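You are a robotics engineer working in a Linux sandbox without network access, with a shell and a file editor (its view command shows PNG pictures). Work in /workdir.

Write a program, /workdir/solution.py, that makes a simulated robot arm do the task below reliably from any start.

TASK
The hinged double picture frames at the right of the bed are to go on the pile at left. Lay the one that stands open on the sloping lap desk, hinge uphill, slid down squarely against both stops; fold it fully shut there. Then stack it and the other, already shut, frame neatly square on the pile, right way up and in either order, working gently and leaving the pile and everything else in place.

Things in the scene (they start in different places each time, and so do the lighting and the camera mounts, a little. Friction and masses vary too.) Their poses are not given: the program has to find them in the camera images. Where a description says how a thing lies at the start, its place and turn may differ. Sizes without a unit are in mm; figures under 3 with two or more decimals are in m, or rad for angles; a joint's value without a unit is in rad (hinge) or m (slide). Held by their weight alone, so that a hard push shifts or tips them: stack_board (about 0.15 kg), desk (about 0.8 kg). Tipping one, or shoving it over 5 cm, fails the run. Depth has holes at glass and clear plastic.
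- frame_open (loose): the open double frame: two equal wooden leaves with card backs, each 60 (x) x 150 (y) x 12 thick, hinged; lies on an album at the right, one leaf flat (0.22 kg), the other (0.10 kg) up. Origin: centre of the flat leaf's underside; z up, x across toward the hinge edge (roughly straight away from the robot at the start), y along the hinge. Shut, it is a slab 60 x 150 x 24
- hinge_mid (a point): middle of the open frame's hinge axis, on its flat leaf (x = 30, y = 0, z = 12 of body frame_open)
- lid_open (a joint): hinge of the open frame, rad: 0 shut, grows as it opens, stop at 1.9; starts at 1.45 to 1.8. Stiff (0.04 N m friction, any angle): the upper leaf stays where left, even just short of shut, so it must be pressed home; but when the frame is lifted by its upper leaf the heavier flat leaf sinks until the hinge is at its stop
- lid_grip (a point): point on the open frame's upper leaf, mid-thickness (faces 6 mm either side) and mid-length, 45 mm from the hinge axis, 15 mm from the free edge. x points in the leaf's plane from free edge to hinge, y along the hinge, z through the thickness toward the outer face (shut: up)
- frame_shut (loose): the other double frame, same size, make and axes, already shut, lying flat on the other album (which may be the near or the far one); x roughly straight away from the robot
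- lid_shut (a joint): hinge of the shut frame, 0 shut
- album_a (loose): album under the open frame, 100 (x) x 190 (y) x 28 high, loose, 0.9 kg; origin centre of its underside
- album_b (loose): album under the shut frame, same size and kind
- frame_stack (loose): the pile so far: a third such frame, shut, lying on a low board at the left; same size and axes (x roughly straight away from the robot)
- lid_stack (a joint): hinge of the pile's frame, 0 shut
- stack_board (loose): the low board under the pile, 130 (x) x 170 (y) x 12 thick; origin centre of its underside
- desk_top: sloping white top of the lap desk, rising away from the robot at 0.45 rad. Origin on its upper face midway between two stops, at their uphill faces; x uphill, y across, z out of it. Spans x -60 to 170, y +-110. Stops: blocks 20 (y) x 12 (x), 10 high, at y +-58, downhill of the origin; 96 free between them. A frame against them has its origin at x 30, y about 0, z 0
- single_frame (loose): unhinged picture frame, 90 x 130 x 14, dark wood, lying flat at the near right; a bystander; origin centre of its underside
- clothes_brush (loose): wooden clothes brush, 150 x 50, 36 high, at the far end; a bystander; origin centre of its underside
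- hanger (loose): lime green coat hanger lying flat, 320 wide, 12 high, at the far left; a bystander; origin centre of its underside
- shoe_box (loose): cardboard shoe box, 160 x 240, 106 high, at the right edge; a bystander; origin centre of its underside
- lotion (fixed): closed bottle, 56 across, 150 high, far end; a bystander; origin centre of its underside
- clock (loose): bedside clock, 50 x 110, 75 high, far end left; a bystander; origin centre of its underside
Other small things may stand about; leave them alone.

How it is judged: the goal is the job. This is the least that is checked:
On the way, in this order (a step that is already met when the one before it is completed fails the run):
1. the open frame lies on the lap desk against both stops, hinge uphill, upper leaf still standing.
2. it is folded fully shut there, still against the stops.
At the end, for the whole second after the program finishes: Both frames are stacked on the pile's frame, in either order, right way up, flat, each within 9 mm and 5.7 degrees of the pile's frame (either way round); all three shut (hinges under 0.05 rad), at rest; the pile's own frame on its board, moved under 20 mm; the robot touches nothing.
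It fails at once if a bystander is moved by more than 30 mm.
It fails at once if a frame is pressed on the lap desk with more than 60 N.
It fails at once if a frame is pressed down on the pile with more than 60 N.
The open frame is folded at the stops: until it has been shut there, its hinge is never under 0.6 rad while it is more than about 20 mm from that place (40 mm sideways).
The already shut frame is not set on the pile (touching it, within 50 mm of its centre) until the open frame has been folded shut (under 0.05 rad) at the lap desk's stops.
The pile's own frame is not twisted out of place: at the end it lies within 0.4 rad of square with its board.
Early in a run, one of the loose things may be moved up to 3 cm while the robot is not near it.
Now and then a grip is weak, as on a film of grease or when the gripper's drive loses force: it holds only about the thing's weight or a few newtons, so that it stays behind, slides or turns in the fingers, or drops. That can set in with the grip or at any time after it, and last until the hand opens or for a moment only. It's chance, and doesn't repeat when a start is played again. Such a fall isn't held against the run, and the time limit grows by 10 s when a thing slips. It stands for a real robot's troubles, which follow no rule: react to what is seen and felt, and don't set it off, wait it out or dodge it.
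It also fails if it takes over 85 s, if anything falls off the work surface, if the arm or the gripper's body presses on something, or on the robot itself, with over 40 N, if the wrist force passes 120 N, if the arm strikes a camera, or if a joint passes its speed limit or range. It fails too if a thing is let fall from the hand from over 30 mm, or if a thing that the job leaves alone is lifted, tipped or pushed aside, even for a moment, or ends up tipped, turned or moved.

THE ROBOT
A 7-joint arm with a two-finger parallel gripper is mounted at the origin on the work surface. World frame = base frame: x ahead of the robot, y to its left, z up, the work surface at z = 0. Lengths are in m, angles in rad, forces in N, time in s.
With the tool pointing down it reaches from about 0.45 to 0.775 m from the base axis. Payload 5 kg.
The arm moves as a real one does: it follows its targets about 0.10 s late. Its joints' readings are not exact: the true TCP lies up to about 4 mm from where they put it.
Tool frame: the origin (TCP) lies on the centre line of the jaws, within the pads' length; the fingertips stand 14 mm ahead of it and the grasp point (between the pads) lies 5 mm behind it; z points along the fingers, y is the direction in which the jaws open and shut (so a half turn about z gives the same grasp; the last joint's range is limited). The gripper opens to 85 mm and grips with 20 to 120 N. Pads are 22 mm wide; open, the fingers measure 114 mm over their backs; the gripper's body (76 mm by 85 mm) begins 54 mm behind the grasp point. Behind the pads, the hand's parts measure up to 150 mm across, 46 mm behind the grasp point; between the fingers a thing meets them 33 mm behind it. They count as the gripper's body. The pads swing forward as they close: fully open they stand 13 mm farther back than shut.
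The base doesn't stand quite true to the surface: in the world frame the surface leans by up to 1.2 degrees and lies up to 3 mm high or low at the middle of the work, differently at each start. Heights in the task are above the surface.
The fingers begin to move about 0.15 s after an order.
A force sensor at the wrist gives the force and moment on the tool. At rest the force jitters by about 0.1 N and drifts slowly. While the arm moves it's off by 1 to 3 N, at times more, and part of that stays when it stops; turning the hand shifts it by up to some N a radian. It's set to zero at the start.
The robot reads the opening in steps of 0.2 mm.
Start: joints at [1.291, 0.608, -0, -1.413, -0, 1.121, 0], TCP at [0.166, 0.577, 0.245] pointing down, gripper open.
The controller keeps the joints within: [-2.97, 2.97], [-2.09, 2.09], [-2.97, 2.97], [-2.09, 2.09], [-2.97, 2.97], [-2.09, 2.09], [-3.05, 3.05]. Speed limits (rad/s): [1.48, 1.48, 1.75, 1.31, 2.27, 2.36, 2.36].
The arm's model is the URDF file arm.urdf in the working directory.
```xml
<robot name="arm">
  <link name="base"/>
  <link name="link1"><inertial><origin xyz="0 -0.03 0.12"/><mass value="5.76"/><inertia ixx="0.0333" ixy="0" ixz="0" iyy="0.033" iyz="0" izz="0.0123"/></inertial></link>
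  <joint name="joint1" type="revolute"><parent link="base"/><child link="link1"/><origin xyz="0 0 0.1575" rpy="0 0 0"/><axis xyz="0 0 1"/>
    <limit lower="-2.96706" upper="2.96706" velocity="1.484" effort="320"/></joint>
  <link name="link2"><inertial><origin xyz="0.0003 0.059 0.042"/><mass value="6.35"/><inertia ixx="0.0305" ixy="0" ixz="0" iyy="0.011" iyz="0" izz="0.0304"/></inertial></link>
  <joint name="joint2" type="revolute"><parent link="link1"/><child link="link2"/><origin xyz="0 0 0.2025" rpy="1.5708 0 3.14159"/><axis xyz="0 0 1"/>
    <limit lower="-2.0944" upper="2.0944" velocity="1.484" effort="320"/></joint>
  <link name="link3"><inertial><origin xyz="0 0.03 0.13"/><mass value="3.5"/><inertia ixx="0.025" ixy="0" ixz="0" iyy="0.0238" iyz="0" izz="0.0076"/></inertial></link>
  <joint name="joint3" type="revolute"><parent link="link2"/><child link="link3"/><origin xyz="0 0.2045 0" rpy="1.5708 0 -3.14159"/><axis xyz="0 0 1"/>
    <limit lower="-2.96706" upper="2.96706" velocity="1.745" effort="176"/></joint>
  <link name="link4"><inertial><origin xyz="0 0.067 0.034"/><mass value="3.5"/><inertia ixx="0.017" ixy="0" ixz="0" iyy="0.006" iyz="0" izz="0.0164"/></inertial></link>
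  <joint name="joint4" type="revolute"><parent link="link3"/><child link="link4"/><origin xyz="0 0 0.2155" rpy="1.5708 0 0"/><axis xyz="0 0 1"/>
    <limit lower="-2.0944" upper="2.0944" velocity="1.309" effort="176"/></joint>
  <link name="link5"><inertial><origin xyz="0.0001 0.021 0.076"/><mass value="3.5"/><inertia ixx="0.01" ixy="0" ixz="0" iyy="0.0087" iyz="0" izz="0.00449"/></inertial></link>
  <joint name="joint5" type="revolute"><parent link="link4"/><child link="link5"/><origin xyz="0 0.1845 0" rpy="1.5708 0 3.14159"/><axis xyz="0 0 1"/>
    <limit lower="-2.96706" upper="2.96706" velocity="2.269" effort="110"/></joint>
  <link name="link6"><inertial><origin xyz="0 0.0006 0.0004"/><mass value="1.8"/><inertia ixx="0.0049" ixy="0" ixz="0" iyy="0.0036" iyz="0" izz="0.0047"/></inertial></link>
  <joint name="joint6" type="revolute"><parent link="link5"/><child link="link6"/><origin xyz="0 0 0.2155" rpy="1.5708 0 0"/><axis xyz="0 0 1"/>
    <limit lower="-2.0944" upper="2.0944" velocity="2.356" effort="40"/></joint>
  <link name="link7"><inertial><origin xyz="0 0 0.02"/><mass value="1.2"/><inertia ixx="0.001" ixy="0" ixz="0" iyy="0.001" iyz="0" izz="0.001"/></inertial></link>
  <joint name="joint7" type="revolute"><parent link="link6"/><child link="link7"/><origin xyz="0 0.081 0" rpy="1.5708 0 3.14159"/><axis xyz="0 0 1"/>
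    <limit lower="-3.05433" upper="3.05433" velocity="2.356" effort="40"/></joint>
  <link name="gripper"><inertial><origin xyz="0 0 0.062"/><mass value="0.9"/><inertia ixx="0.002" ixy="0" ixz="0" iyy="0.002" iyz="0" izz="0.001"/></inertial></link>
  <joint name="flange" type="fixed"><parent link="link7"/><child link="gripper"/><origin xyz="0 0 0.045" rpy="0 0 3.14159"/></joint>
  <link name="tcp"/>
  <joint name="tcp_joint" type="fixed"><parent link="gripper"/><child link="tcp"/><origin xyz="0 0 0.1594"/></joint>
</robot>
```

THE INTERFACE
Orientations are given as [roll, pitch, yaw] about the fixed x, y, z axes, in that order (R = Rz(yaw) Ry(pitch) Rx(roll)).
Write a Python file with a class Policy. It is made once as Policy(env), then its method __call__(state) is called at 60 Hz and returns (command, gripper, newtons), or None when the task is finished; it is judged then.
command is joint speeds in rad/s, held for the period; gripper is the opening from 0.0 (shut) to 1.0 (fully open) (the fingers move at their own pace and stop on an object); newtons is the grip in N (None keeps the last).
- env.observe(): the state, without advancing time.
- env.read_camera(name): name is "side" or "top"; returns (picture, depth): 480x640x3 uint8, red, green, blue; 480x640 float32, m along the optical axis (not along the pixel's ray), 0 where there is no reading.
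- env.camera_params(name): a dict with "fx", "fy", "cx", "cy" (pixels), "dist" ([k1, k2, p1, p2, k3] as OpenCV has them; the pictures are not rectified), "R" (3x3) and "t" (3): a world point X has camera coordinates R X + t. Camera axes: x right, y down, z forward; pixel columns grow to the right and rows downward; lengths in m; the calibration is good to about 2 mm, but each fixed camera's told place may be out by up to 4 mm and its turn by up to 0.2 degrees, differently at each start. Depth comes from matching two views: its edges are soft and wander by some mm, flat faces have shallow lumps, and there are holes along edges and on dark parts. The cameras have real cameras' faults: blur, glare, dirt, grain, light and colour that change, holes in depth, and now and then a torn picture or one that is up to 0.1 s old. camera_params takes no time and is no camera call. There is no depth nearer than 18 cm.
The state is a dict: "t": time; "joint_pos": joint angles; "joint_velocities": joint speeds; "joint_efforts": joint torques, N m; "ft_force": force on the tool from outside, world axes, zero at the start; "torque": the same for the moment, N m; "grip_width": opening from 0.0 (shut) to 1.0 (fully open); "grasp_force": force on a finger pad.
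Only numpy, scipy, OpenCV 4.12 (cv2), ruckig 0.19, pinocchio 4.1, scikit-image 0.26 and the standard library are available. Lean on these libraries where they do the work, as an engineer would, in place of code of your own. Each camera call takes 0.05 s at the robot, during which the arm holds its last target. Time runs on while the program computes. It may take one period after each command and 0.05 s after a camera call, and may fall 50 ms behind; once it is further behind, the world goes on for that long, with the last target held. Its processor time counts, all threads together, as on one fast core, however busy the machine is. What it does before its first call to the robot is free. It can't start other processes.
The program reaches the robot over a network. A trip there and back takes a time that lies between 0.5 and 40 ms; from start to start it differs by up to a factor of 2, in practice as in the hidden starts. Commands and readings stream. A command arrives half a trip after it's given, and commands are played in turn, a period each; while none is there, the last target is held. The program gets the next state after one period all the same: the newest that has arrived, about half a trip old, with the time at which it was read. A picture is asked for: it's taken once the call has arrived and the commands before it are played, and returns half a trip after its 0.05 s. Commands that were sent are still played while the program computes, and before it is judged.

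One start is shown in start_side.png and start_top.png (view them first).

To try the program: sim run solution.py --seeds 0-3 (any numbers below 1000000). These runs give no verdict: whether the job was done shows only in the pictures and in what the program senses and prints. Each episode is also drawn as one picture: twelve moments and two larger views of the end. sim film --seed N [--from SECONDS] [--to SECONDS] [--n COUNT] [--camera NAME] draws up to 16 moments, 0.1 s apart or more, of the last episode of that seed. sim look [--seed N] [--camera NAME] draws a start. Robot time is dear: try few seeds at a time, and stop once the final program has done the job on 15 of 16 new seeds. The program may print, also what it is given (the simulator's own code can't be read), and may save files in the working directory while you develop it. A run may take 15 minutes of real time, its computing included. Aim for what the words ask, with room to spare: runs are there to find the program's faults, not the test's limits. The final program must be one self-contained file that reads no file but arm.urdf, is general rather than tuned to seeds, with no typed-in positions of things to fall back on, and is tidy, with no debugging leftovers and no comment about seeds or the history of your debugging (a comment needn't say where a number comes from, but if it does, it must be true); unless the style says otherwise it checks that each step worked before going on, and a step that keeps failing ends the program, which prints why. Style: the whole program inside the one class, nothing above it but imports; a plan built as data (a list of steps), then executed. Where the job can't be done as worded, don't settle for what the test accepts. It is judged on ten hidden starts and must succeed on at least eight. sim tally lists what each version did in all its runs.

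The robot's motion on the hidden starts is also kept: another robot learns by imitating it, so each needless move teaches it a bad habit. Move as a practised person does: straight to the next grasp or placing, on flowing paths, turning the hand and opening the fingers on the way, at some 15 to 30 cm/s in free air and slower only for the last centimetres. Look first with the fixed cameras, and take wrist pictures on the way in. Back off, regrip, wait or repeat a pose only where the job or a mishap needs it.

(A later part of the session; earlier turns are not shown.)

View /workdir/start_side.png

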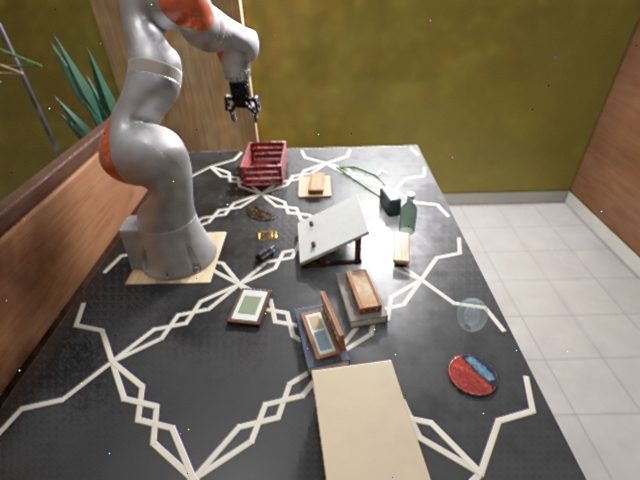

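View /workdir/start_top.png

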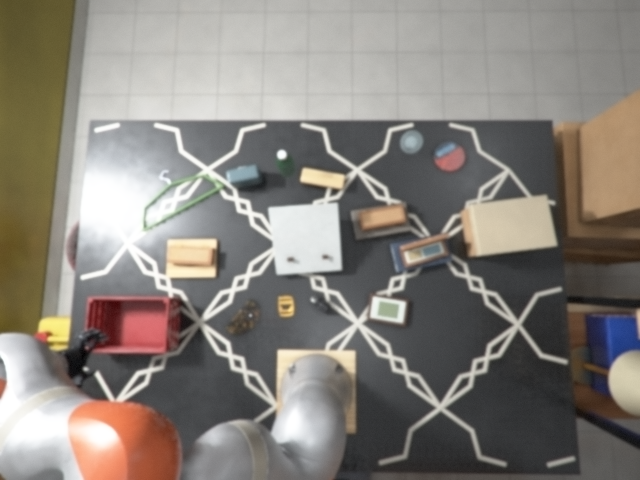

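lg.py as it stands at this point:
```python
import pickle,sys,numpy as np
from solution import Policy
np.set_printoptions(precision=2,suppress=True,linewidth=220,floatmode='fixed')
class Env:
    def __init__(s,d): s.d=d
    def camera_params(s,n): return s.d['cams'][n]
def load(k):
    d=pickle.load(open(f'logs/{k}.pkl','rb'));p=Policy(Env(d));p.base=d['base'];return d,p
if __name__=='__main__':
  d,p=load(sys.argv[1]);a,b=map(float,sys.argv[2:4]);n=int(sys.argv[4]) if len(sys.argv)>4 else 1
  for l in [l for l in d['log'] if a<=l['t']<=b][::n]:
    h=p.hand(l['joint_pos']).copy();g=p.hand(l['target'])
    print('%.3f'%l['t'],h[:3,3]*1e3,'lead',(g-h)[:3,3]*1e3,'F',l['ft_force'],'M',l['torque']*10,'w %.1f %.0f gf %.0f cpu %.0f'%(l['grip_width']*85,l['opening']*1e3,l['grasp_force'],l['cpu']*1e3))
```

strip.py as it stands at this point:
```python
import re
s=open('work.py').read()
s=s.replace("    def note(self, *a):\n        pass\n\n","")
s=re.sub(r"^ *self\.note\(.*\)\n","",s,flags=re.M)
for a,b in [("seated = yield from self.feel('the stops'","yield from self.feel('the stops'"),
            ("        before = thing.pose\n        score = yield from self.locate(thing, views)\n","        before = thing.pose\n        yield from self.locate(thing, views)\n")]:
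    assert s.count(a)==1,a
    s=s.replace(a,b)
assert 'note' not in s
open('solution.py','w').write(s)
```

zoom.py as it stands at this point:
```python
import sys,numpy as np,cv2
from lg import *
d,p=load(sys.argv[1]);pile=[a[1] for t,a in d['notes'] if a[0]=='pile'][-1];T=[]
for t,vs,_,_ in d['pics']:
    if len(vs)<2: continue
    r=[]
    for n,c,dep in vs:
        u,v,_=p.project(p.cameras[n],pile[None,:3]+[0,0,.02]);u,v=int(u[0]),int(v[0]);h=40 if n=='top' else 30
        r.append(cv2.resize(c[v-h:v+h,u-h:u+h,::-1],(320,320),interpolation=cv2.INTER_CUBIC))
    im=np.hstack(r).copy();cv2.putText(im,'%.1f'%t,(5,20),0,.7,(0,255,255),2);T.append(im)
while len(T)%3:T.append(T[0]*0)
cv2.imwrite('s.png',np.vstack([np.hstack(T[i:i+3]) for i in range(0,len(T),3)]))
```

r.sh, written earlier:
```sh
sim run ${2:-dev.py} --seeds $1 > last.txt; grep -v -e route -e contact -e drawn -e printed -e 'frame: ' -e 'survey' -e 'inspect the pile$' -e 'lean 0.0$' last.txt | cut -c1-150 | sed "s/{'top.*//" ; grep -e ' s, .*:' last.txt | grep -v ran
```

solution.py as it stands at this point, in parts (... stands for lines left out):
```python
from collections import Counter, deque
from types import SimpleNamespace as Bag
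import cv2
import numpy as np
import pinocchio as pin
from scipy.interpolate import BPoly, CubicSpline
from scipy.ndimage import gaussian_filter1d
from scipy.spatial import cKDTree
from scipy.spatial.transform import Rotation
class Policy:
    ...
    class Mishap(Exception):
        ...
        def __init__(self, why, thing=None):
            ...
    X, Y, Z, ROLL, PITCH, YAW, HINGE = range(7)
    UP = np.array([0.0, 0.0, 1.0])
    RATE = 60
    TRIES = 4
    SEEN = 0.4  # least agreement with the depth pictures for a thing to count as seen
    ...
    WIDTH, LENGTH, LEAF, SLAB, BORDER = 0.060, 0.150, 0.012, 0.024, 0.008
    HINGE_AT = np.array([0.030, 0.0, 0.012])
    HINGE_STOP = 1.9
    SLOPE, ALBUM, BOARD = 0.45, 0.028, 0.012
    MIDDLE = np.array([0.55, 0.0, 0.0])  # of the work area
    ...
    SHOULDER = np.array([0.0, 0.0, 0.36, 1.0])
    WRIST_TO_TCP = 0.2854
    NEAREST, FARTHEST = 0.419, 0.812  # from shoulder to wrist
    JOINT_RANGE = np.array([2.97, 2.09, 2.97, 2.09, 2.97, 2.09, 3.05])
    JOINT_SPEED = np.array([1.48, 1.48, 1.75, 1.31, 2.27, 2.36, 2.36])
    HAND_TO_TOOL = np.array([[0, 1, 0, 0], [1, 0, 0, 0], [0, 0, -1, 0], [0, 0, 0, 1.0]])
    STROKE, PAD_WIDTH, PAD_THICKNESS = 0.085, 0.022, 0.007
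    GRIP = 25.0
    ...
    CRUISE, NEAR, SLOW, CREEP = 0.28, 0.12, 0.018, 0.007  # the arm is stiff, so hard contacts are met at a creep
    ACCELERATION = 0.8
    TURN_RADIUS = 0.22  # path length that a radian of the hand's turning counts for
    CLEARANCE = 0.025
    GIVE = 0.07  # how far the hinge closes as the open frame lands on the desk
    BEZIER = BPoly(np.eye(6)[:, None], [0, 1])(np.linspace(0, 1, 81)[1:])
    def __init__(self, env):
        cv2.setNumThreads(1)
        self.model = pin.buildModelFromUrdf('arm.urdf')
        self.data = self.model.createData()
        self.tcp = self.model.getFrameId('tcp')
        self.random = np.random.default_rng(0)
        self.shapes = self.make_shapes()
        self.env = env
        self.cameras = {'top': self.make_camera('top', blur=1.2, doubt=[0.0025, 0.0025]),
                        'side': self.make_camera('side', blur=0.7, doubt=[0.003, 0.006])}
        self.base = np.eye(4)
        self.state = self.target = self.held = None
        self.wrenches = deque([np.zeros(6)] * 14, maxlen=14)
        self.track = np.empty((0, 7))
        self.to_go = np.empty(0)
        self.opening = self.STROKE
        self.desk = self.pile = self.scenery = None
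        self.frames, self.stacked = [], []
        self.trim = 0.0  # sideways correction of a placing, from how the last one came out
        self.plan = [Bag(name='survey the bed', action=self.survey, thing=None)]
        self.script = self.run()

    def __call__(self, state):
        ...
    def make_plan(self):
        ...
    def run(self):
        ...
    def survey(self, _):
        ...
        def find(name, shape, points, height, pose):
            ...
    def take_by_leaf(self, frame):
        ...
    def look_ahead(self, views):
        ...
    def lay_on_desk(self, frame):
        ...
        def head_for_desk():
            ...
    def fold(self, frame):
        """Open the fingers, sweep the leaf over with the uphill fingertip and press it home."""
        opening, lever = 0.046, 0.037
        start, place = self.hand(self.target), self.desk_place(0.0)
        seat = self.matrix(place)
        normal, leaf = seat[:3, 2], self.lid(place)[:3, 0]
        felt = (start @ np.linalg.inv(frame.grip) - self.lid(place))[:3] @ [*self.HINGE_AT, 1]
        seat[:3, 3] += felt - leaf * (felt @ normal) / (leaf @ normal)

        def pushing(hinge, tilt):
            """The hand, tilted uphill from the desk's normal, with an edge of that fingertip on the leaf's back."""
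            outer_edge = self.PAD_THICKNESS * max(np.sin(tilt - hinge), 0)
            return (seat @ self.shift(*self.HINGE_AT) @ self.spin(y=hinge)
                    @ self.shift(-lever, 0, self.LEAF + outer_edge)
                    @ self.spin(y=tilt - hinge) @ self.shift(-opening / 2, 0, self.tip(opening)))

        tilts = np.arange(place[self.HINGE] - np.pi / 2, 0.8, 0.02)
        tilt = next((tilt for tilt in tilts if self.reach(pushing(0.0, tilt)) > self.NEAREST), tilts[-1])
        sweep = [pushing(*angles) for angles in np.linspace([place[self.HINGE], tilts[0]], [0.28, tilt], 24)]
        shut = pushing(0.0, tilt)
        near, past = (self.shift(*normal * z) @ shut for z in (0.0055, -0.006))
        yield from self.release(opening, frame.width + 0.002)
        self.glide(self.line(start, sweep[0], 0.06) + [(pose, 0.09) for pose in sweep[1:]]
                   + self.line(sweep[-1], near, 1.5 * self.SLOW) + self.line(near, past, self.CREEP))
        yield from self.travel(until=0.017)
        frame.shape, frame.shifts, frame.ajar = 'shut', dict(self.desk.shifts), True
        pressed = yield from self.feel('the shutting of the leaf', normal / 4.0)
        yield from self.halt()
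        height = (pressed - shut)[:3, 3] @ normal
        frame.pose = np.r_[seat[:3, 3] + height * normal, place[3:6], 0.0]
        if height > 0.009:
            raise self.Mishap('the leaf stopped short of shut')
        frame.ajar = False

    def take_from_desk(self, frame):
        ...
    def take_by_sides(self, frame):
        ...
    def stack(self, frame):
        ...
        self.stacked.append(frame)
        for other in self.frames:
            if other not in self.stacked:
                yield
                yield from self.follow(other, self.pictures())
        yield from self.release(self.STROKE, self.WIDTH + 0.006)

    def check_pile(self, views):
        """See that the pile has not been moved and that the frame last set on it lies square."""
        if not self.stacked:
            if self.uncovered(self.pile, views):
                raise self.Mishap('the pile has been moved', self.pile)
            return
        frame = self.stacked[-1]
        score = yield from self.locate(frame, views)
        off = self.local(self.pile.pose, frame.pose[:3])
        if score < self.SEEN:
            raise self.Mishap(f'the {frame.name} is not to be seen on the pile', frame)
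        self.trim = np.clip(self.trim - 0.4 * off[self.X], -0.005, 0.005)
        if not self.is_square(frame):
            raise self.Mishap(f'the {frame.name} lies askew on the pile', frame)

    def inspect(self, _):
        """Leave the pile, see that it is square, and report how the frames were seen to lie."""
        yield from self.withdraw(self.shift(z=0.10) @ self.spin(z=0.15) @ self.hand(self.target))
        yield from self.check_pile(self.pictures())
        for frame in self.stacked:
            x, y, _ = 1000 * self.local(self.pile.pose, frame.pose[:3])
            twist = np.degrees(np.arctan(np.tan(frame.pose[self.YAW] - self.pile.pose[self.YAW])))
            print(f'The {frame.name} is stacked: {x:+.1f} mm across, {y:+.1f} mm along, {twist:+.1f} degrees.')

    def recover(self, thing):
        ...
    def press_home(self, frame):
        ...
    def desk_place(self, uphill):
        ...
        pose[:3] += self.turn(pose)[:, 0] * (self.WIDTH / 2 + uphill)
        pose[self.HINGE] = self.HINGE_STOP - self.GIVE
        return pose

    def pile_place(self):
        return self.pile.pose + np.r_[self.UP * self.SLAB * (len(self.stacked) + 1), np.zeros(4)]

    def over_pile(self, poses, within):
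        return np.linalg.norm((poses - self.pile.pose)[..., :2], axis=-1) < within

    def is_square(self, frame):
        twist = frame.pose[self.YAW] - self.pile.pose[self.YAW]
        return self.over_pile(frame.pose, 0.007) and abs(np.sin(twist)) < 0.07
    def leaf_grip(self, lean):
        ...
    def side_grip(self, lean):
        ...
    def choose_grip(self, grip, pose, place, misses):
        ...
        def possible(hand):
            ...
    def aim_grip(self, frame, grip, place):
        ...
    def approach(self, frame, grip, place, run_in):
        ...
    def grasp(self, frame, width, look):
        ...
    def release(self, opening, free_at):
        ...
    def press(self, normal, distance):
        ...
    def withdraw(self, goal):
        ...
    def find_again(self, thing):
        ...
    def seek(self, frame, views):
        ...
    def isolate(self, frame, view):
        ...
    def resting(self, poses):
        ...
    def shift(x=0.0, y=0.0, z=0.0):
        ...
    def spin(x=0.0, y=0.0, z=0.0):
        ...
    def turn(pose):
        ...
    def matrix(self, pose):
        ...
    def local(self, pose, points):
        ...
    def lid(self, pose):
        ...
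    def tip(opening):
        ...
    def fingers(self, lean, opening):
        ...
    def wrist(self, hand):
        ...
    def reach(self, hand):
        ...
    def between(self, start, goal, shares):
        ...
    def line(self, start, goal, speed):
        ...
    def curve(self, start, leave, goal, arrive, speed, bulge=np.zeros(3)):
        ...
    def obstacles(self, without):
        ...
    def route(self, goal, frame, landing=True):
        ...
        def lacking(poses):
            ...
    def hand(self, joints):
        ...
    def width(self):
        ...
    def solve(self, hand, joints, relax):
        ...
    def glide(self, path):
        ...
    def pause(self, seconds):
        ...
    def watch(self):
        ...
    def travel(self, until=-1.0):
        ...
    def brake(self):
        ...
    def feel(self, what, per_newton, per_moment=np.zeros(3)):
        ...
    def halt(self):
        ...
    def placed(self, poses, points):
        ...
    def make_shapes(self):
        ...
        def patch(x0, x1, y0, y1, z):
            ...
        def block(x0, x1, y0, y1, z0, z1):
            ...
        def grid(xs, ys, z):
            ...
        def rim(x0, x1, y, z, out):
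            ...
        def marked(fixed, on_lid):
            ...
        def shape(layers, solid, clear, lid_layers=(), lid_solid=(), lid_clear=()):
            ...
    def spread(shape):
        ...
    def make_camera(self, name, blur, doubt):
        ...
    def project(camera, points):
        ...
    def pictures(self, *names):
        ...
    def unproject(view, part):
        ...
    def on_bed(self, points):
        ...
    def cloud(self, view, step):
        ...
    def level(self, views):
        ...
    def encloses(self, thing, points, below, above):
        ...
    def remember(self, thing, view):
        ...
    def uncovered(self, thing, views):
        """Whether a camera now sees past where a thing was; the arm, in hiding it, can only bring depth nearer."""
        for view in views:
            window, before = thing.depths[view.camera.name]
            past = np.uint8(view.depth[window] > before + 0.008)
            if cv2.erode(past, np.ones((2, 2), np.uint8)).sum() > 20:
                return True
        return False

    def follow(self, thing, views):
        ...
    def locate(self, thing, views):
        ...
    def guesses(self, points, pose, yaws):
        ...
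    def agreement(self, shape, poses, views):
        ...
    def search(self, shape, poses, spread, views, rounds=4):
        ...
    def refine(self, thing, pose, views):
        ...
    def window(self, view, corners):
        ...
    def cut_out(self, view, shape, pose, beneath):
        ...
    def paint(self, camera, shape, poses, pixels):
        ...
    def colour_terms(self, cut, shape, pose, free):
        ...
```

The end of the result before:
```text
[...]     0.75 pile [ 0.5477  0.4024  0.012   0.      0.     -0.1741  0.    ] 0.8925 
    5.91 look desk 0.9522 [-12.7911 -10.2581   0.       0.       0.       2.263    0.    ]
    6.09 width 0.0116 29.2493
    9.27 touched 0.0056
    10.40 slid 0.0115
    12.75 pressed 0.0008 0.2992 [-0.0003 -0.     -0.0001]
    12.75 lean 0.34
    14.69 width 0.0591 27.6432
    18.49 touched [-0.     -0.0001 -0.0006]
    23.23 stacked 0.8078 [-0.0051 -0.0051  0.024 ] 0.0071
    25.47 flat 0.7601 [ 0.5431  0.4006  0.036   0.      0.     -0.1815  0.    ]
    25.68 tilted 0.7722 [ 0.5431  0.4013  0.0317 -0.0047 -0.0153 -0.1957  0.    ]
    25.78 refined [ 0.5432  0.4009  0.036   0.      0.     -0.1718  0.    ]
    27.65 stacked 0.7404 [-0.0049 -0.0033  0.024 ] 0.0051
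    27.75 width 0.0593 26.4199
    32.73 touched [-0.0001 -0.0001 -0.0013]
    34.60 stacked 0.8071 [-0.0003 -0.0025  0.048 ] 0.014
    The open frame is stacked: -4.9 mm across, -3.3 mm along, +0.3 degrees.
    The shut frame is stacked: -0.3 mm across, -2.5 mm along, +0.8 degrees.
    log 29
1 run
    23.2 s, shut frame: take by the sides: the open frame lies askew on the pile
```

```bash
cd /workdir && cat > reg.py <<'E'
from lg import *
import glob
R=[]
for k in range(2,len(glob.glob('logs/*'))):
    try: d,p=load(k)
    except Exception: continue
    N=[a for t,a in d['notes']]
    g=lambda n:[a for a in N if a[0]==n]
    if not g('stacked') or len(g('slid'))!=1: continue
    st=g('stacked');pr=g('pressed')[0];T=g('touched');pile=g('pile')[0];desk=g('desk')[0]
    td=[a[1] for a in T if np.ndim(a[1])==0][-1];tp=[a[1][2] for a in T if np.ndim(a[1])][0]
    print(k,'desk %.1f slid %.1f press %.1f seat'%(td*1e3,g('slid')[0][1]*1e3,pr[1]*1e3),pr[3]*1e3,'pile z %.1f'%(tp*1e3),'off',st[0][2][:2]*1e3,st[-1][2][:2]*1e3,'shifts',[v*1e3 for v in pile[3].values()],[v*1e3 for v in desk[3].values()],'INJ' if g('INJECT') else '')
    R.append([td,g('slid')[0][1],pr[1],pr[3][0],tp,st[0][2][0],st[0][2][1],pile[3]['top'][0],pile[3]['side'][0]])
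R=np.array(R)*1e3;print(np.corrcoef(R.T)[5],R.mean(0),R.std(0))
E
python reg.py; cat gate.py
```

```text
4 desk 6.6 slid 15.9 press 0.3 seat [-5.04 -0.04  1.12] pile z -0.1 off [ 2.55 -2.01] [2.39 2.45] shifts [array([-0.24,  0.97]), array([-0.24, -2.20])] [array([-0.34,  0.02]), array([ 0.51, -0.08])] 
5 desk 6.7 slid 11.4 press 1.8 seat [-1.11 -0.09  3.15] pile z 2.4 off [-2.98 -1.59] [-1.13  3.55] shifts [array([-0.76,  1.41]), array([ 1.05, -5.58])] [array([-0.82,  0.19]), array([1.75, 1.66])] 
6 desk 4.0 slid 11.1 press -0.2 seat [-0.30 -0.40  0.78] pile z -0.7 off [ 0.14 -2.46] [ 1.15 -2.33] shifts [array([ 3.05, -0.22]), array([-4.61,  1.82])] [array([ 1.04, -0.04]), array([-2.16, -2.60])] 
7 desk 7.0 slid 13.4 press -2.1 seat [-2.95 -0.48  2.51] pile z 3.1 off [0.42 0.71] [0.99 3.80] shifts [array([-0.47,  1.34]), array([ 0.20, -4.40])] [array([-0.82,  0.69]), array([ 0.95, -1.34])] 
8 desk 4.1 slid 12.3 press 0.8 seat [-0.72 -0.10  0.42] pile z -0.6 off [-1.62 -1.06] [1.73 2.46] shifts [array([-0.19, -0.87]), array([-0.41,  7.93])] [array([ 0.04, -1.53]), array([-0.52,  7.74])] 
9 desk 5.7 slid 10.5 press -1.2 seat [ 0.14 -0.08  2.63] pile z -0.4 off [-4.78 -0.44] [-0.86  3.97] shifts [array([0.77, 0.94]), array([-1.02, -4.55])] [array([0.95, 0.66]), array([-1.59, -4.13])] 
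10 desk 5.7 slid 12.6 press -2.0 seat [-1.71 -0.26  1.67] pile z -0.0 off [ 0.15 -1.35] [-0.44  0.44] shifts [array([-1.07,  2.00]), array([  1.53, -10.35])] [array([0.77, 0.02]), array([-2.03, -4.74])] 
11 desk 6.1 slid 10.5 press -2.9 seat [-0.02  0.07  3.03] pile z -2.8 off [-10.05  -5.80] [ 1.00 -1.99] shifts [array([1.77, 1.64]), array([-2.13, -4.15])] [array([-1.32, -0.27]), array([1.15, 2.38])] 
12 desk 4.3 slid 13.1 press 1.7 seat [-1.53 -0.16  0.28] pile z 1.2 off [-0.53  4.20] [-1.35 -0.12] shifts [array([ 1.41, -0.16]), array([-2.03,  4.25])] [array([ 0.58, -0.54]), array([-1.42,  1.28])] 
13 desk 7.4 slid 12.3 press -0.6 seat [-2.19 -0.27  3.38] pile z 0.1 off [-2.78 -3.38] [-0.52 -4.03] shifts [array([-2.27,  0.35]), array([3.75, 0.33])] [array([-1.03,  0.03]), array([1.30, 1.67])] 
19 desk 4.7 slid 7.7 press 3.9 seat [3.46 0.08 1.67] pile z 6.7 off [-2.03 -1.08] [-0.51  0.00] shifts [array([1.76, 0.09]), array([-2.06,  4.14])] [array([-0.24, -0.84]), array([-0.08,  6.85])] INJ
20 desk 3.2 slid 8.5 press 3.3 seat [ 3.11 -0.15  1.50] pile z 6.8 off [-2.45 -0.29] [-1.92  4.37] shifts [array([-0.98,  0.29]), array([1.82, 4.02])] [array([-1.05, -1.23]), array([1.53, 5.08])] INJ
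21 desk 3.8 slid 11.8 press 3.5 seat [-0.10 -0.05 -0.05] pile z 4.5 off [ 0.17 -6.54] [ 0.19 -0.95] shifts [array([ 1.93, -0.07]), array([-2.64,  0.69])] [array([ 0.21, -0.34]), array([-0.53,  1.43])] INJ
22 desk 5.1 slid 12.5 press 1.8 seat [-1.01 -0.10 -0.49] pile z 2.3 off [1.49 0.89] [-0.95  4.07] shifts [array([3.65, 2.76]), array([ -5.15, -12.46])] [array([1.31, 0.12]), array([-2.44, -2.91])] 
23 desk 7.7 slid 14.2 press 4.5 seat [-3.20 -0.18 -1.55] pile z -0.4 off [ 1.81 -2.00] [ 3.05 -1.27] shifts [array([1.16, 1.06]), array([-1.42, -4.36])] [array([ 1.18, -0.47]), array([-2.12, -0.87])] 
24 desk 5.7 slid 8.0 press -0.0 seat [ 2.93 -0.32  1.42] pile z -3.0 off [-3.95 -3.45] [-0.03 -5.52] shifts [array([-0.02,  2.27]), array([0.56, 1.22])] [array([-0.54, -1.18]), array([0.61, 1.92])] INJ
25 desk 3.0 slid 12.3 press 3.4 seat [-0.36  0.04 -0.17] pile z 16.3 off [ 7.52 -1.00] [-2.44  6.08] shifts [array([ 0.16, -0.37]), array([-0.47,  2.08])] [array([ 1.01, -0.27]), array([-1.94,  2.84])] INJ
27 desk 5.7 slid 8.0 press -0.0 seat [ 2.93 -0.32  1.42] pile z -3.0 off [-3.95 -3.45] [-2.39 -0.74] shifts [array([-0.02,  2.27]), array([0.56, 1.22])] [array([-0.54, -1.18]), array([0.61, 1.92])] INJ
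28 desk 3.8 slid 13.7 press 2.2 seat [-1.81  0.04 -0.87] pile z 0.9 off [-4.10  8.17] [-1.00  0.30] shifts [array([1.45, 2.02]), array([-2.29, -4.32])] [array([0.35, 0.57]), array([-1.93, -3.16])] INJ
29 desk 5.6 slid 11.5 press 0.8 seat [-0.27 -0.03 -0.13] pile z -0.6 off [-5.11 -5.13] [-0.30 -2.50] shifts [array([-0.17,  1.74]), array([ 0.92, -0.55])] [array([ 0.01, -0.29]), array([0.12, 3.18])] 
[-0.20  0.46  0.44 -0.37  0.63  1.00  0.17  0.05 -0.15] [ 5.29 11.57  0.94 -0.49  1.63 -1.50 -1.35  0.55 -0.70] [1.36 2.15 2.08 2.18 4.32 3.54 3.23 1.43 2.11]
import sys,numpy as np,cv2
from lg import *
from types import SimpleNamespace as Bag
def views(p,pic): return [Bag(camera=p.cameras[n],colour=c,depth=dd) for n,c,dd in pic[1]]
def run(g):
    try:
        while 1: next(g)
    except StopIteration as e: return e.value
if __name__=='__main__':
  for k in sys.argv[1:]:
    d,p=load(k);p.base=np.eye(4);p.pictures=lambda *a:views(p,d['pics'][0]);run(p.survey(None))
    for th in [p.desk,p.pile]+p.frames:
        row=[]
        for pic in d['pics'][1:]:
            for v in views(p,pic):
                w,b=th.depths[v.camera.name];row.append('%.0f%s:%d'%(pic[0],v.camera.name[0],cv2.erode(np.uint8(v.depth[w]>b+.008),np.ones((2,2),np.uint8)).sum()))
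            if th is p.desk and len(pic[1])==2 and pic[0]<7: run(p.follow(th,views(p,pic)))
        print(k,th.name,*row)
```

```bash
cd /workdir && cp work.py solution.py && python gate.py 6 7 8 9 10 12 13 22 23 24 25 26 28 29 2>&1 | grep -e pile -e "shut frame" -e "open frame" | cut -c1-110; python strip.py
```

```text
6 pile 4s:0 6t:0 6s:0 15t:2 15s:0 19t:0 19s:0 23t:0 23s:0 30t:0 30s:0
6 open frame 4s:6 6t:0 6s:2 15t:712 15s:1141 19t:718 19s:1150 23t:772 23s:1165 30t:683 30s:1152
6 shut frame 4s:0 6t:0 6s:1 15t:0 15s:0 19t:1 19s:0 23t:0 23s:0 30t:767 30s:1050
7 pile 4s:2 6t:1 6s:1 15t:0 15s:0 19t:0 19s:0 23t:0 23s:0 29t:0 29s:0
7 open frame 4s:0 6t:0 6s:3 15t:805 15s:1610 19t:778 19s:1600 23t:710 23s:1602 29t:805 29s:1591
7 shut frame 4s:3 6t:0 6s:0 15t:2 15s:2 19t:0 19s:3 23t:4 23s:8 29t:773 29s:1474
8 pile 4s:0 5t:0 5s:0 7s:0 13t:0 13s:0 17t:0 17s:0 21t:0 21s:0 28t:0 28s:0
8 open frame 4s:6 5t:0 5s:0 7s:1443 13t:845 13s:1429 17t:768 17s:1425 21t:0 21s:1428 28t:826 28s:1438
8 shut frame 4s:0 5t:1 5s:0 7s:1 13t:0 13s:2 17t:0 17s:4 21t:0 21s:0 28t:717 28s:953
9 pile 4s:0 5t:5 5s:0 8s:22 13t:1 13s:0 17t:0 17s:0 21t:0 21s:0 27t:0 27s:0
9 open frame 4s:26 5t:0 5s:20 8s:1120 13t:724 13s:1131 17t:748 17s:1147 21t:0 21s:1143 27t:710 27s:1156
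9 shut frame 4s:1 5t:0 5s:1 8s:3 13t:1 13s:0 17t:0 17s:1 21t:0 21s:0 27t:689 27s:947
10 pile 4s:0 5t:1 5s:0 8s:0 14t:0 14s:0 18t:0 18s:0 22t:0 22s:0 27t:0 27s:0
10 open frame 4s:0 5t:0 5s:0 8s:1684 14t:770 14s:1678 18t:717 18s:1673 22t:723 22s:1671 27t:600 27s:1698
10 shut frame 4s:0 5t:0 5s:3 8s:0 14t:0 14s:3 18t:0 18s:1 22t:3 22s:0 27t:773 27s:1309
12 pile 4s:0 5t:1 5s:0 8s:0 14t:0 14s:0 18t:0 18s:0 22t:0 22s:0 28t:1 28s:0
12 open frame 4s:19 5t:0 5s:7 8s:1245 14t:831 14s:1238 18t:868 18s:1219 22t:870 22s:1221 28t:883 28s:1248
12 shut frame 4s:0 5t:0 5s:2 8s:1 14t:0 14s:0 18t:0 18s:0 22t:0 22s:0 28t:775 28s:1031
13 pile 4s:3 5t:0 5s:0 7s:0 13t:0 13s:7 17t:0 17s:0 20t:0 20s:0 26t:0 26s:0
13 open frame 4s:2 5t:0 5s:0 7s:1107 13t:621 13s:1109 17t:610 17s:1127 20t:681 20s:1113 26t:720 26s:1138
13 shut frame 4s:7 5t:0 5s:7 7s:1 13t:0 13s:1 17t:0 17s:6 20t:4 20s:0 26t:764 26s:898
22 pile 4s:0 5t:4 5s:0 8s:0 14t:9 14s:0 17t:0 17s:0 21t:0 21s:0 27t:1 27s:0
22 open frame 4s:37 5t:1 5s:45 8s:1303 14t:553 14s:1329 17t:571 17s:1317 21t:572 21s:1312 27t:553 27s:1335
22 shut frame 4s:5 5t:0 5s:1 8s:1 14t:0 14s:0 17t:2 17s:8 21t:0 21s:0 27t:770 27s:1142
23 pile 4s:1 5t:0 5s:1 7s:6 13t:0 13s:0 17t:0 17s:0 21t:0 21s:0 27t:0 27s:0
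23 open frame 4s:10 5t:0 5s:22 7s:1070 13t:647 13s:1071 17t:604 17s:1078 21t:0 21s:1058 27t:582 27s:1073
23 shut frame 4s:7 5t:0 5s:10 7s:0 13t:0 13s:0 17t:5 17s:4 21t:0 21s:1 27t:694 27s:1194
24 pile 5s:0 6t:0 6s:0 8s:3 14t:0 14s:0 18t:0 18s:0 22t:0 22s:0 28t:0 28s:0 38t:0 38s:0 41t:0 41s:0 46t:0 46s:
24 open frame 5s:1 6t:1 6s:1 8s:1486 14t:688 14s:1501 18t:638 18s:1502 22t:590 22s:1493 28t:643 28s:1490 38t:7
24 shut frame 5s:4 6t:0 6s:2 8s:0 14t:0 14s:0 18t:0 18s:0 22t:0 22s:0 28t:758 28s:1253 38t:765 38s:1251 41t:75
25 pile 5s:0 6t:6 6s:0 10t:0 10s:0 13s:0 14t:5 14s:0 17s:0 23t:12 23s:0 31t:0 31s:0 39t:0 39s:0 41t:0 41s:0 47
25 open frame 5s:38 6t:0 6s:18 10t:720 10s:1353 13s:1359 14t:844 14s:1370 17s:1490 23t:857 23s:1473 31t:812 31
25 shut frame 5s:19 6t:3 6s:12 10t:10 10s:9 13s:1 14t:0 14s:13 17s:6 23t:3 23s:3 31t:0 31s:14 39t:0 39s:0 41t:
26 pile 4s:2 5t:1 5s:1 7s:0 13t:0 13s:0 19t:0 19s:6 29t:2 29s:4 35t:0 35s:0 42t:0 42s:0
26 open frame 4s:3 5t:0 5s:7 7s:1384 13t:710 13s:1366 19t:656 19s:1393 29t:674 29s:1406 35t:586 35s:1424 42t:5
26 shut frame 4s:1 5t:0 5s:4 7s:1 13t:0 13s:2 19t:0 19s:2 29t:1 29s:0 35t:2 35s:1 42t:2 42s:1
28 pile 4s:2 5t:1 5s:4 7s:0 14t:0 14s:0 19t:1 19s:4 30t:0 30s:2 36t:0 36s:1 43t:0 43s:2 46t:0 46s:0 49t:1 49s:
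28 open frame 4s:1 5t:0 5s:0 7s:1379 14t:570 14s:1347 19t:562 19s:1367 30t:555 30s:1330 36t:555 36s:1374 43t:4
28 shut frame 4s:0 5t:0 5s:0 7s:0 14t:0 14s:0 19t:0 19s:0 30t:0 30s:1 36t:0 36s:0 43t:0 43s:2 46t:0 46s:0 49t:
29 pile 5s:0 6t:0 6s:0 8s:0 14t:0 14s:2 19t:0 19s:0 23t:0 23s:0 25t:0 25s:0 27t:0 27s:0 34t:0 34s:0
29 open frame 5s:5 6t:0 6s:2 8s:1461 14t:713 14s:1491 19t:692 19s:1490 23t:694 23s:1492 25t:633 25s:1465 27t:6
29 shut frame 5s:0 6t:0 6s:0 8s:0 14t:0 14s:0 19t:0 19s:0 23t:0 23s:0 25t:0 25s:1 27t:0 27s:1 34t:779 34s:1210
```

```bash
cd /workdir && cp work.py solution.py && python gate.py 6 7 8 9 10 12 13 22 23 24 25 26 28 29 2>&1 | grep -e " desk" | cut -c1-110; python strip.py
```

```text
6 desk 4s:0 6t:349 6s:93 15t:2 15s:1 19t:13 19s:11 23t:8 23s:11 30t:1 30s:36
7 desk 4s:810 6t:2124 6s:780 15t:7 15s:1 19t:3 19s:6 23t:0 23s:5 29t:6 29s:2
8 desk 4s:120 5t:412 5s:31 7s:0 13t:5 13s:3 17t:13 17s:1 21t:1 21s:0 28t:4 28s:1
9 desk 4s:397 5t:1033 5s:25 8s:2 13t:2 13s:0 17t:2 17s:10 21t:3 21s:0 27t:3 27s:1
10 desk 4s:1058 5t:1449 5s:1180 8s:2 14t:0 14s:0 18t:4 18s:4 22t:2 22s:3 27t:2 27s:3
12 desk 4s:94 5t:169 5s:126 8s:9 14t:11 14s:7 18t:0 18s:7 22t:3 22s:0 28t:3 28s:0
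13 desk 4s:25 5t:457 5s:48 7s:1 13t:5 13s:0 17t:1 17s:7 20t:5 20s:0 26t:5 26s:3
22 desk 4s:105 5t:359 5s:23 8s:0 14t:3 14s:0 17t:15 17s:4 21t:17 21s:3 27t:14 27s:1
23 desk 4s:1321 5t:1043 5s:1798 7s:1 13t:8 13s:22 17t:0 17s:0 21t:0 21s:1 27t:0 27s:3
24 desk 5s:821 6t:1554 6s:112 8s:3 14t:1 14s:0 18t:8 18s:9 22t:0 22s:1 28t:4 28s:7 38t:10 38s:9 41t:0 41s:0 46
25 desk 5s:139 6t:663 6s:2 10t:0 10s:0 13s:0 14t:3 14s:0 17s:0 23t:2 23s:0 31t:1 31s:0 39t:1 39s:0 41t:3 41s:0
26 desk 4s:5 5t:504 5s:62 7s:0 13t:0 13s:0 19t:2 19s:3 29t:0 29s:1 35t:3 35s:0 42t:1 42s:4
28 desk 4s:21 5t:375 5s:55 7s:12 14t:1 14s:0 19t:7 19s:0 30t:0 30s:3 36t:6 36s:4 43t:1 43s:11 46t:3 46s:2 49t:
29 desk 5s:46 6t:249 6s:36 8s:1 14t:2 14s:3 19t:0 19s:5 23t:1 23s:5 25t:2 25s:0 27t:1 27s:3 34t:5 34s:0
```

```bash
cd /workdir && python - <<'E'
s=open('work.py').read()
def rep(a,b):
    global s
    assert s.count(a)==1,(s.count(a),a)
    s=s.replace(a,b)
a=s.index('    def check_pile(self, views):');b=s.index('    def inspect(self, _):')
s=s[:a]+'''    def check_pile(self, views):
        """See that the pile has not been moved and that the frame last set on it lies square; in doubt, look twice."""
        if not self.stacked:
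            if self.uncovered(self.pile, views) and self.uncovered(self.pile, self.pictures()):
                raise self.Mishap('the pile has been moved', self.pile)
            return
        frame = self.stacked[-1]
        score = yield from self.locate(frame, views)
        if score < self.SEEN or not self.is_square(frame):
            self.note('doubt', score, self.local(self.pile.pose, frame.pose[:3]))
            score = yield from self.locate(frame, self.pictures())
        self.note('stacked', score, self.local(self.pile.pose, frame.pose[:3]), frame.pose[self.YAW] - self.pile.pose[self.YAW])
        if score < self.SEEN:
            raise self.Mishap(f'the {frame.name} is not to be seen on the pile', frame)
        self.correct(-0.4 * self.local(self.pile.pose, frame.pose[:3])[self.X])
        if not self.is_square(frame):
            raise self.Mishap(f'the {frame.name} lies askew on the pile', frame)

'''+s[b:]
rep('''    def over_pile(self, poses, within):''','''    def correct(self, change):
        self.trim = np.clip(self.trim + change, -0.005, 0.005)

    def over_pile(self, poses, within):''')
rep('''        self.trim = 0.0  # sideways correction of a placing, from how the last one came out
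''','''        self.trim = 0.002  # correction across the pile for how arm and cameras disagree, improved along the way
''')
rep('''            raise self.Mishap('the leaf stopped short of shut')
        frame.ajar = False
''','''            raise self.Mishap('the leaf stopped short of shut')
        frame.ajar = False
        self.correct(0.7 * (seat[self.X, 3] - place[self.X]))
''')
rep("np.ones((2, 2), np.uint8)).sum() > 20","np.ones((2, 2), np.uint8)).sum() > 30")
open('work.py','w').write(s)
E
python strip.py; awk 'length>120{print FILENAME": "FNR}' solution.py; sim run solution.py --seeds 104-107
```

```text
seed 104: ran (28.52 s, 0.07 s of it while the program computed)
  peaks (forces smoothed over 0.04 s; joint_speed as a share of its limit): {'wrist_N': 10.05, 'joint_speed': 0.41}
  printed:
    The open frame is stacked: -4.7 mm across, -2.8 mm along, -0.8 degrees.
    The shut frame is stacked: -0.1 mm across, -1.8 mm along, +0.5 degrees.
seed 105: ran (31.95 s, 0.16 s of it while the program computed)
  peaks (forces smoothed over 0.04 s; joint_speed as a share of its limit): {'wrist_N': 14.36, 'joint_speed': 0.47}
  printed:
    26.7 s, inspect the pile: the shut frame lies askew on the pile
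    The open frame is stacked: +1.8 mm across, -1.5 mm along, -0.9 degrees.
    The shut frame is stacked: +2.4 mm across, +0.0 mm along, -0.8 degrees.
seed 106: ran (27.94 s, 0.05 s of it while the program computed)
  peaks (forces smoothed over 0.04 s; joint_speed as a share of its limit): {'wrist_N': 9.55, 'joint_speed': 0.7}
  printed:
    The open frame is stacked: +1.5 mm across, -4.4 mm along, +0.5 degrees.
    The shut frame is stacked: +0.6 mm across, -3.9 mm along, +0.2 degrees.
seed 107: ran (28.47 s, 0.06 s of it while the program computed)
  peaks (forces smoothed over 0.04 s; joint_speed as a share of its limit): {'wrist_N': 10.0, 'joint_speed': 0.7}
  printed:
    The open frame is stacked: +0.2 mm across, -2.8 mm along, -1.8 degrees.
    The shut frame is stacked: +1.2 mm across, -2.1 mm along, -0.5 degrees.
seed 104 drawn, picture: /workdir/pics/film_49_104.png
seed 105 drawn, picture: /workdir/pics/film_49_105.png
seed 106 drawn, picture: /workdir/pics/film_49_106.png
seed 107 drawn, picture: /workdir/pics/film_49_107.png
4 run
```

```bash
cd /workdir && bash r.sh 105-105; cp work.py solution.py; python zoom.py 30; python strip.py
```

View /workdir/s.png

```text
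seed 105: ran (32.05 s, 0.28 s of it while the program computed)
  peaks (forces smoothed over 0.04 s; joint_speed as a share of its limit): {'wrist_N': 14.36, 'joint_speed': 0.47}
    0.32 desk [ 0.5357  0.0536  0.0535  0.     -0.45    0.033   0.    ] 0.9323 
    0.45 open frame [ 0.3921 -0.2502  0.028   0.      0.     -0.1104  1.6375] 0.8002 
    0.58 shut frame [ 0.5682 -0.3106  0.028   0.      0.     -0.0068  0.    ] 0.8895 
    0.72 pile [ 0.5211  0.3353  0.012   0.      0.     -0.0797  0.    ] 0.8728 
    5.36 look desk 0.8774 [ 10.6265  24.9073   0.       0.       0.     -10.1572   0.    ]
    5.54 width 0.0116 24.5056
    8.43 touched 0.0079
    9.85 slid 0.0146
    11.48 pressed 0.0063 0.2592 [-0.0036  0.     -0.0017]
    13.07 width 0.0593 26.4178
    15.98 touched [-0.0001  0.      0.0018]
    20.07 stacked 0.8203 [ 0.0018 -0.0015  0.024 ] -0.0153
    20.17 width 0.0593 27.8857
    24.55 touched [-0.0001 -0.     -0.0006]
    26.38 doubt 0.7819 [0.0014 0.0081 0.048 ]
    26.67 stacked 0.8308 [0.0011 0.0091 0.048 ] -0.0255
    26.7 s, inspect the pile: the shut frame lies askew on the pile
    28.98 flat 0.801 [ 0.5211  0.3322  0.06    0.      0.     -0.1002  0.    ]
    29.19 tilted 0.8015 [ 0.5228  0.3325  0.0595  0.0056 -0.0459 -0.0849  0.    ]
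    29.29 refined [ 0.5214  0.334   0.06    0.      0.     -0.0877  0.    ]
    30.69 stacked 0.7559 [ 0.001  -0.0011  0.048 ] 0.0044
    The open frame is stacked: +1.8 mm across, -1.5 mm along, -0.9 degrees.
    The shut frame is stacked: +1.0 mm across, -1.1 mm along, +0.3 degrees.
    log 30
1 run
    26.7 s, inspect the pile: the shut frame lies askew on the pile
```

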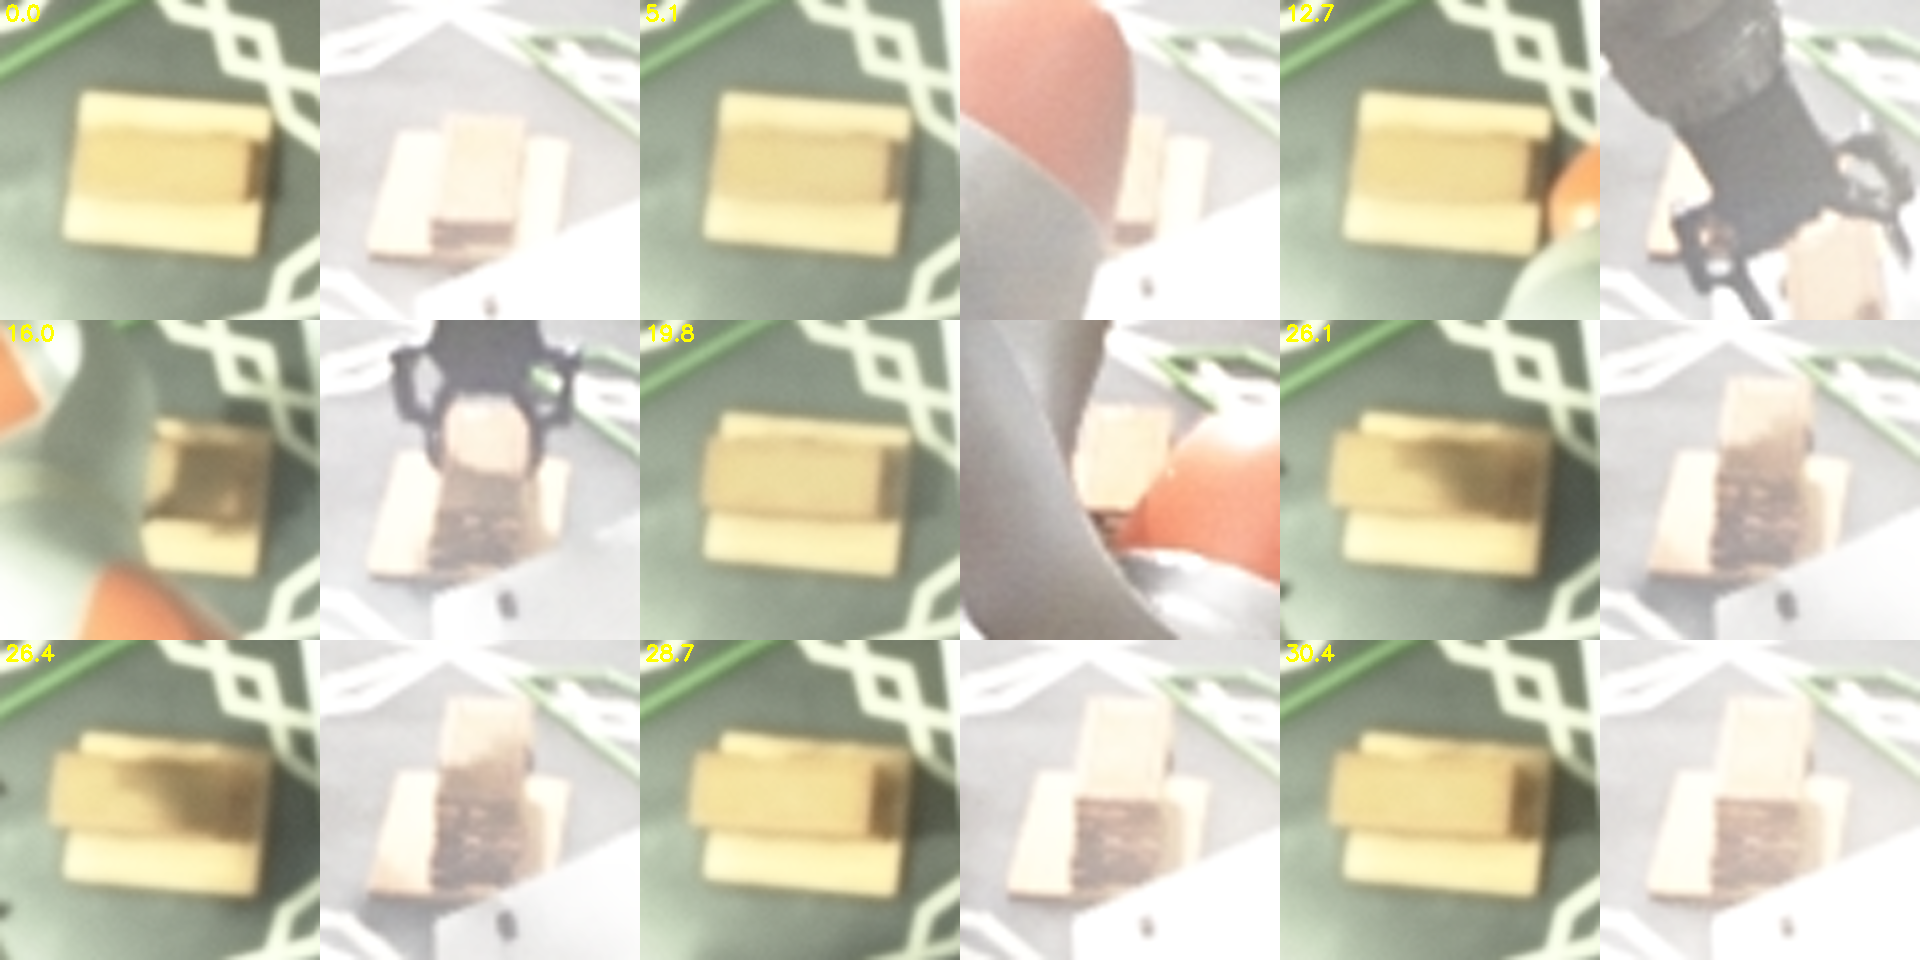

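```bash
cd /workdir && cp work.py solution.py && cat > dc.py <<'E'
from gate import *
import glob
R=[]
for k in [4,5,6,7,8,9,10,11,12,13,22,23,24,27,29,30]:
    d,p=load(k);p.base=np.eye(4);p.pictures=lambda *a:views(p,d['pics'][0]);run(p.survey(None))
    ts=[t for t,a in d['notes'] if a[0] in('stacked','doubt')]
    tp=[t for t,a in d['notes'] if a[0]=='touched' and np.ndim(a[1])]
    row=[]
    orig=p.refine
    def ref(th,pose,v):
        p.rough=pose.copy();yield from orig(th,pose,v)
    p.refine=ref
    for t in ts:
        pic=[x for x in d['pics'] if x[0]<t and len(x[1])==2][-1]
        if t-pic[0]>.6: continue
        n=min(sum(x<t for x in tp),2) if k!=11 else 1+(t>34)
        p.stacked=[]
        for f in p.frames[:n]:
            if f is p.frames[n-1] or n==1 or not hasattr(f,'done'):
                f.shape='shut';f.pose=p.pile_place();f.shifts=dict(p.pile.shifts)
            p.stacked.append(f)
        f.done=1
        run(p.locate(f,views(p,pic)))
        a=p.local(p.pile.pose,p.rough[:3])[:2]*1e3;m=p.local(p.pile.pose,f.pose[:3])[:2]*1e3;c=2*m-a
        row.append('%d d%s c%s y%.1f/%.1f'%(n,a.round(0).astype(int),c.round(0).astype(int),np.degrees(p.rough[5]-p.pile.pose[5]),np.degrees(2*f.pose[5]-p.rough[5]-p.pile.pose[5])));R.append([n,*a,*c])
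    print(k,' | '.join(row))
R=np.array(R)
for n in(1,2): print(n,R[R[:,0]==n].mean(0),R[R[:,0]==n].std(0))
E
python dc.py; python strip.py
```

```text
4 1 d[ 1 -2] c[ 4 -1] y1.5/0.2 | 2 d[3 3] c[3 2] y-1.1/0.7
5 1 d[-1 -1] c[-2 -2] y0.9/1.2 | 2 d[2 0] c[0 4] y-0.2/0.6
6 1 d[ 0 -2] c[ 0 -2] y0.3/-0.9 | 2 d[0 0] c[ 1 -3] y-2.2/-0.2
7 1 d[ 0 -4] c[1 2] y-1.1/-0.6 | 2 d[-1 -1] c[1 4] y0.9/-0.5
8 1 d[-1 -2] c[-1  0] y-0.0/-0.1 | 2 d[ 2 -1] c[2 3] y-0.2/0.7
9 1 d[-5 -4] c[-5 -1] y-2.3/-0.2 | 2 d[0 0] c[1 3] y1.5/0.9
10 1 d[-3 -1] c[ 2 -1] y-1.1/-0.0 | 2 d[1 2] c[2 0] y0.8/-0.2
11 1 d[-4 -4] c[-10  -4] y1.5/2.9 | 2 d[-4 -4] c[4 4] y1.5/-1.5 | 2 d[ 4 -2] c[ 0 -2] y0.6/2.2
12 1 d[-1  5] c[0 4] y-4.3/0.1 | 2 d[-2  1] c[-2  0] y-1.6/-0.2
13 1 d[-2 -4] c[-3 -3] y-0.3/1.4 | 2 d[-2 -1] c[ 0 -3] y4.6/0.3
22 1 d[1 0] c[1 2] y0.6/0.7 | 2 d[-1  2] c[0 6] y1.5/2.2
23 1 d[ 0 -1] c[ 2 -2] y-0.7/1.3 | 2 d[ 0 -2] c[4 0] y-2.6/-1.7
24 1 d[-5 -4] c[-4 -3] y0.1/0.5 | 1 d[-6 -4] c[-5 -3] y1.0/0.5 | 2 d[ 0 -8] c[-1 -4] y-0.4/0.5
27 1 d[-5 -4] c[-4 -3] y0.1/0.5 | 1 d[-5 -3] c[-3 -3] y0.8/0.6 | 2 d[-4  0] c[-1 -1] y0.3/0.3
29 1 d[-6 -7] c[-4 -2] y0.0/0.8 | 1 d[-5 -5] c[-4 -2] y-0.1/0.9 | 2 d[-6 -4] c[ 0 -1] y1.1/0.2
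30 1 d[ 2 -2] c[ 1 -1] y-1.2/-0.2 | 2 d[ 1 -2] c[ 1 18] y-1.3/-1.4 | 2 d[ 1 -1] c[ 1 21] y-1.3/-1.7 | 2 d[-1 -3] c[0 0] y0.1/0.3
1 [ 1.00 -2.32 -2.50 -1.81 -1.40] [0.00 2.62 2.49 3.23 2.03]
2 [ 2.00 -0.25 -1.12  0.81  2.71] [0.00 2.42 2.44 1.46 6.46]
```

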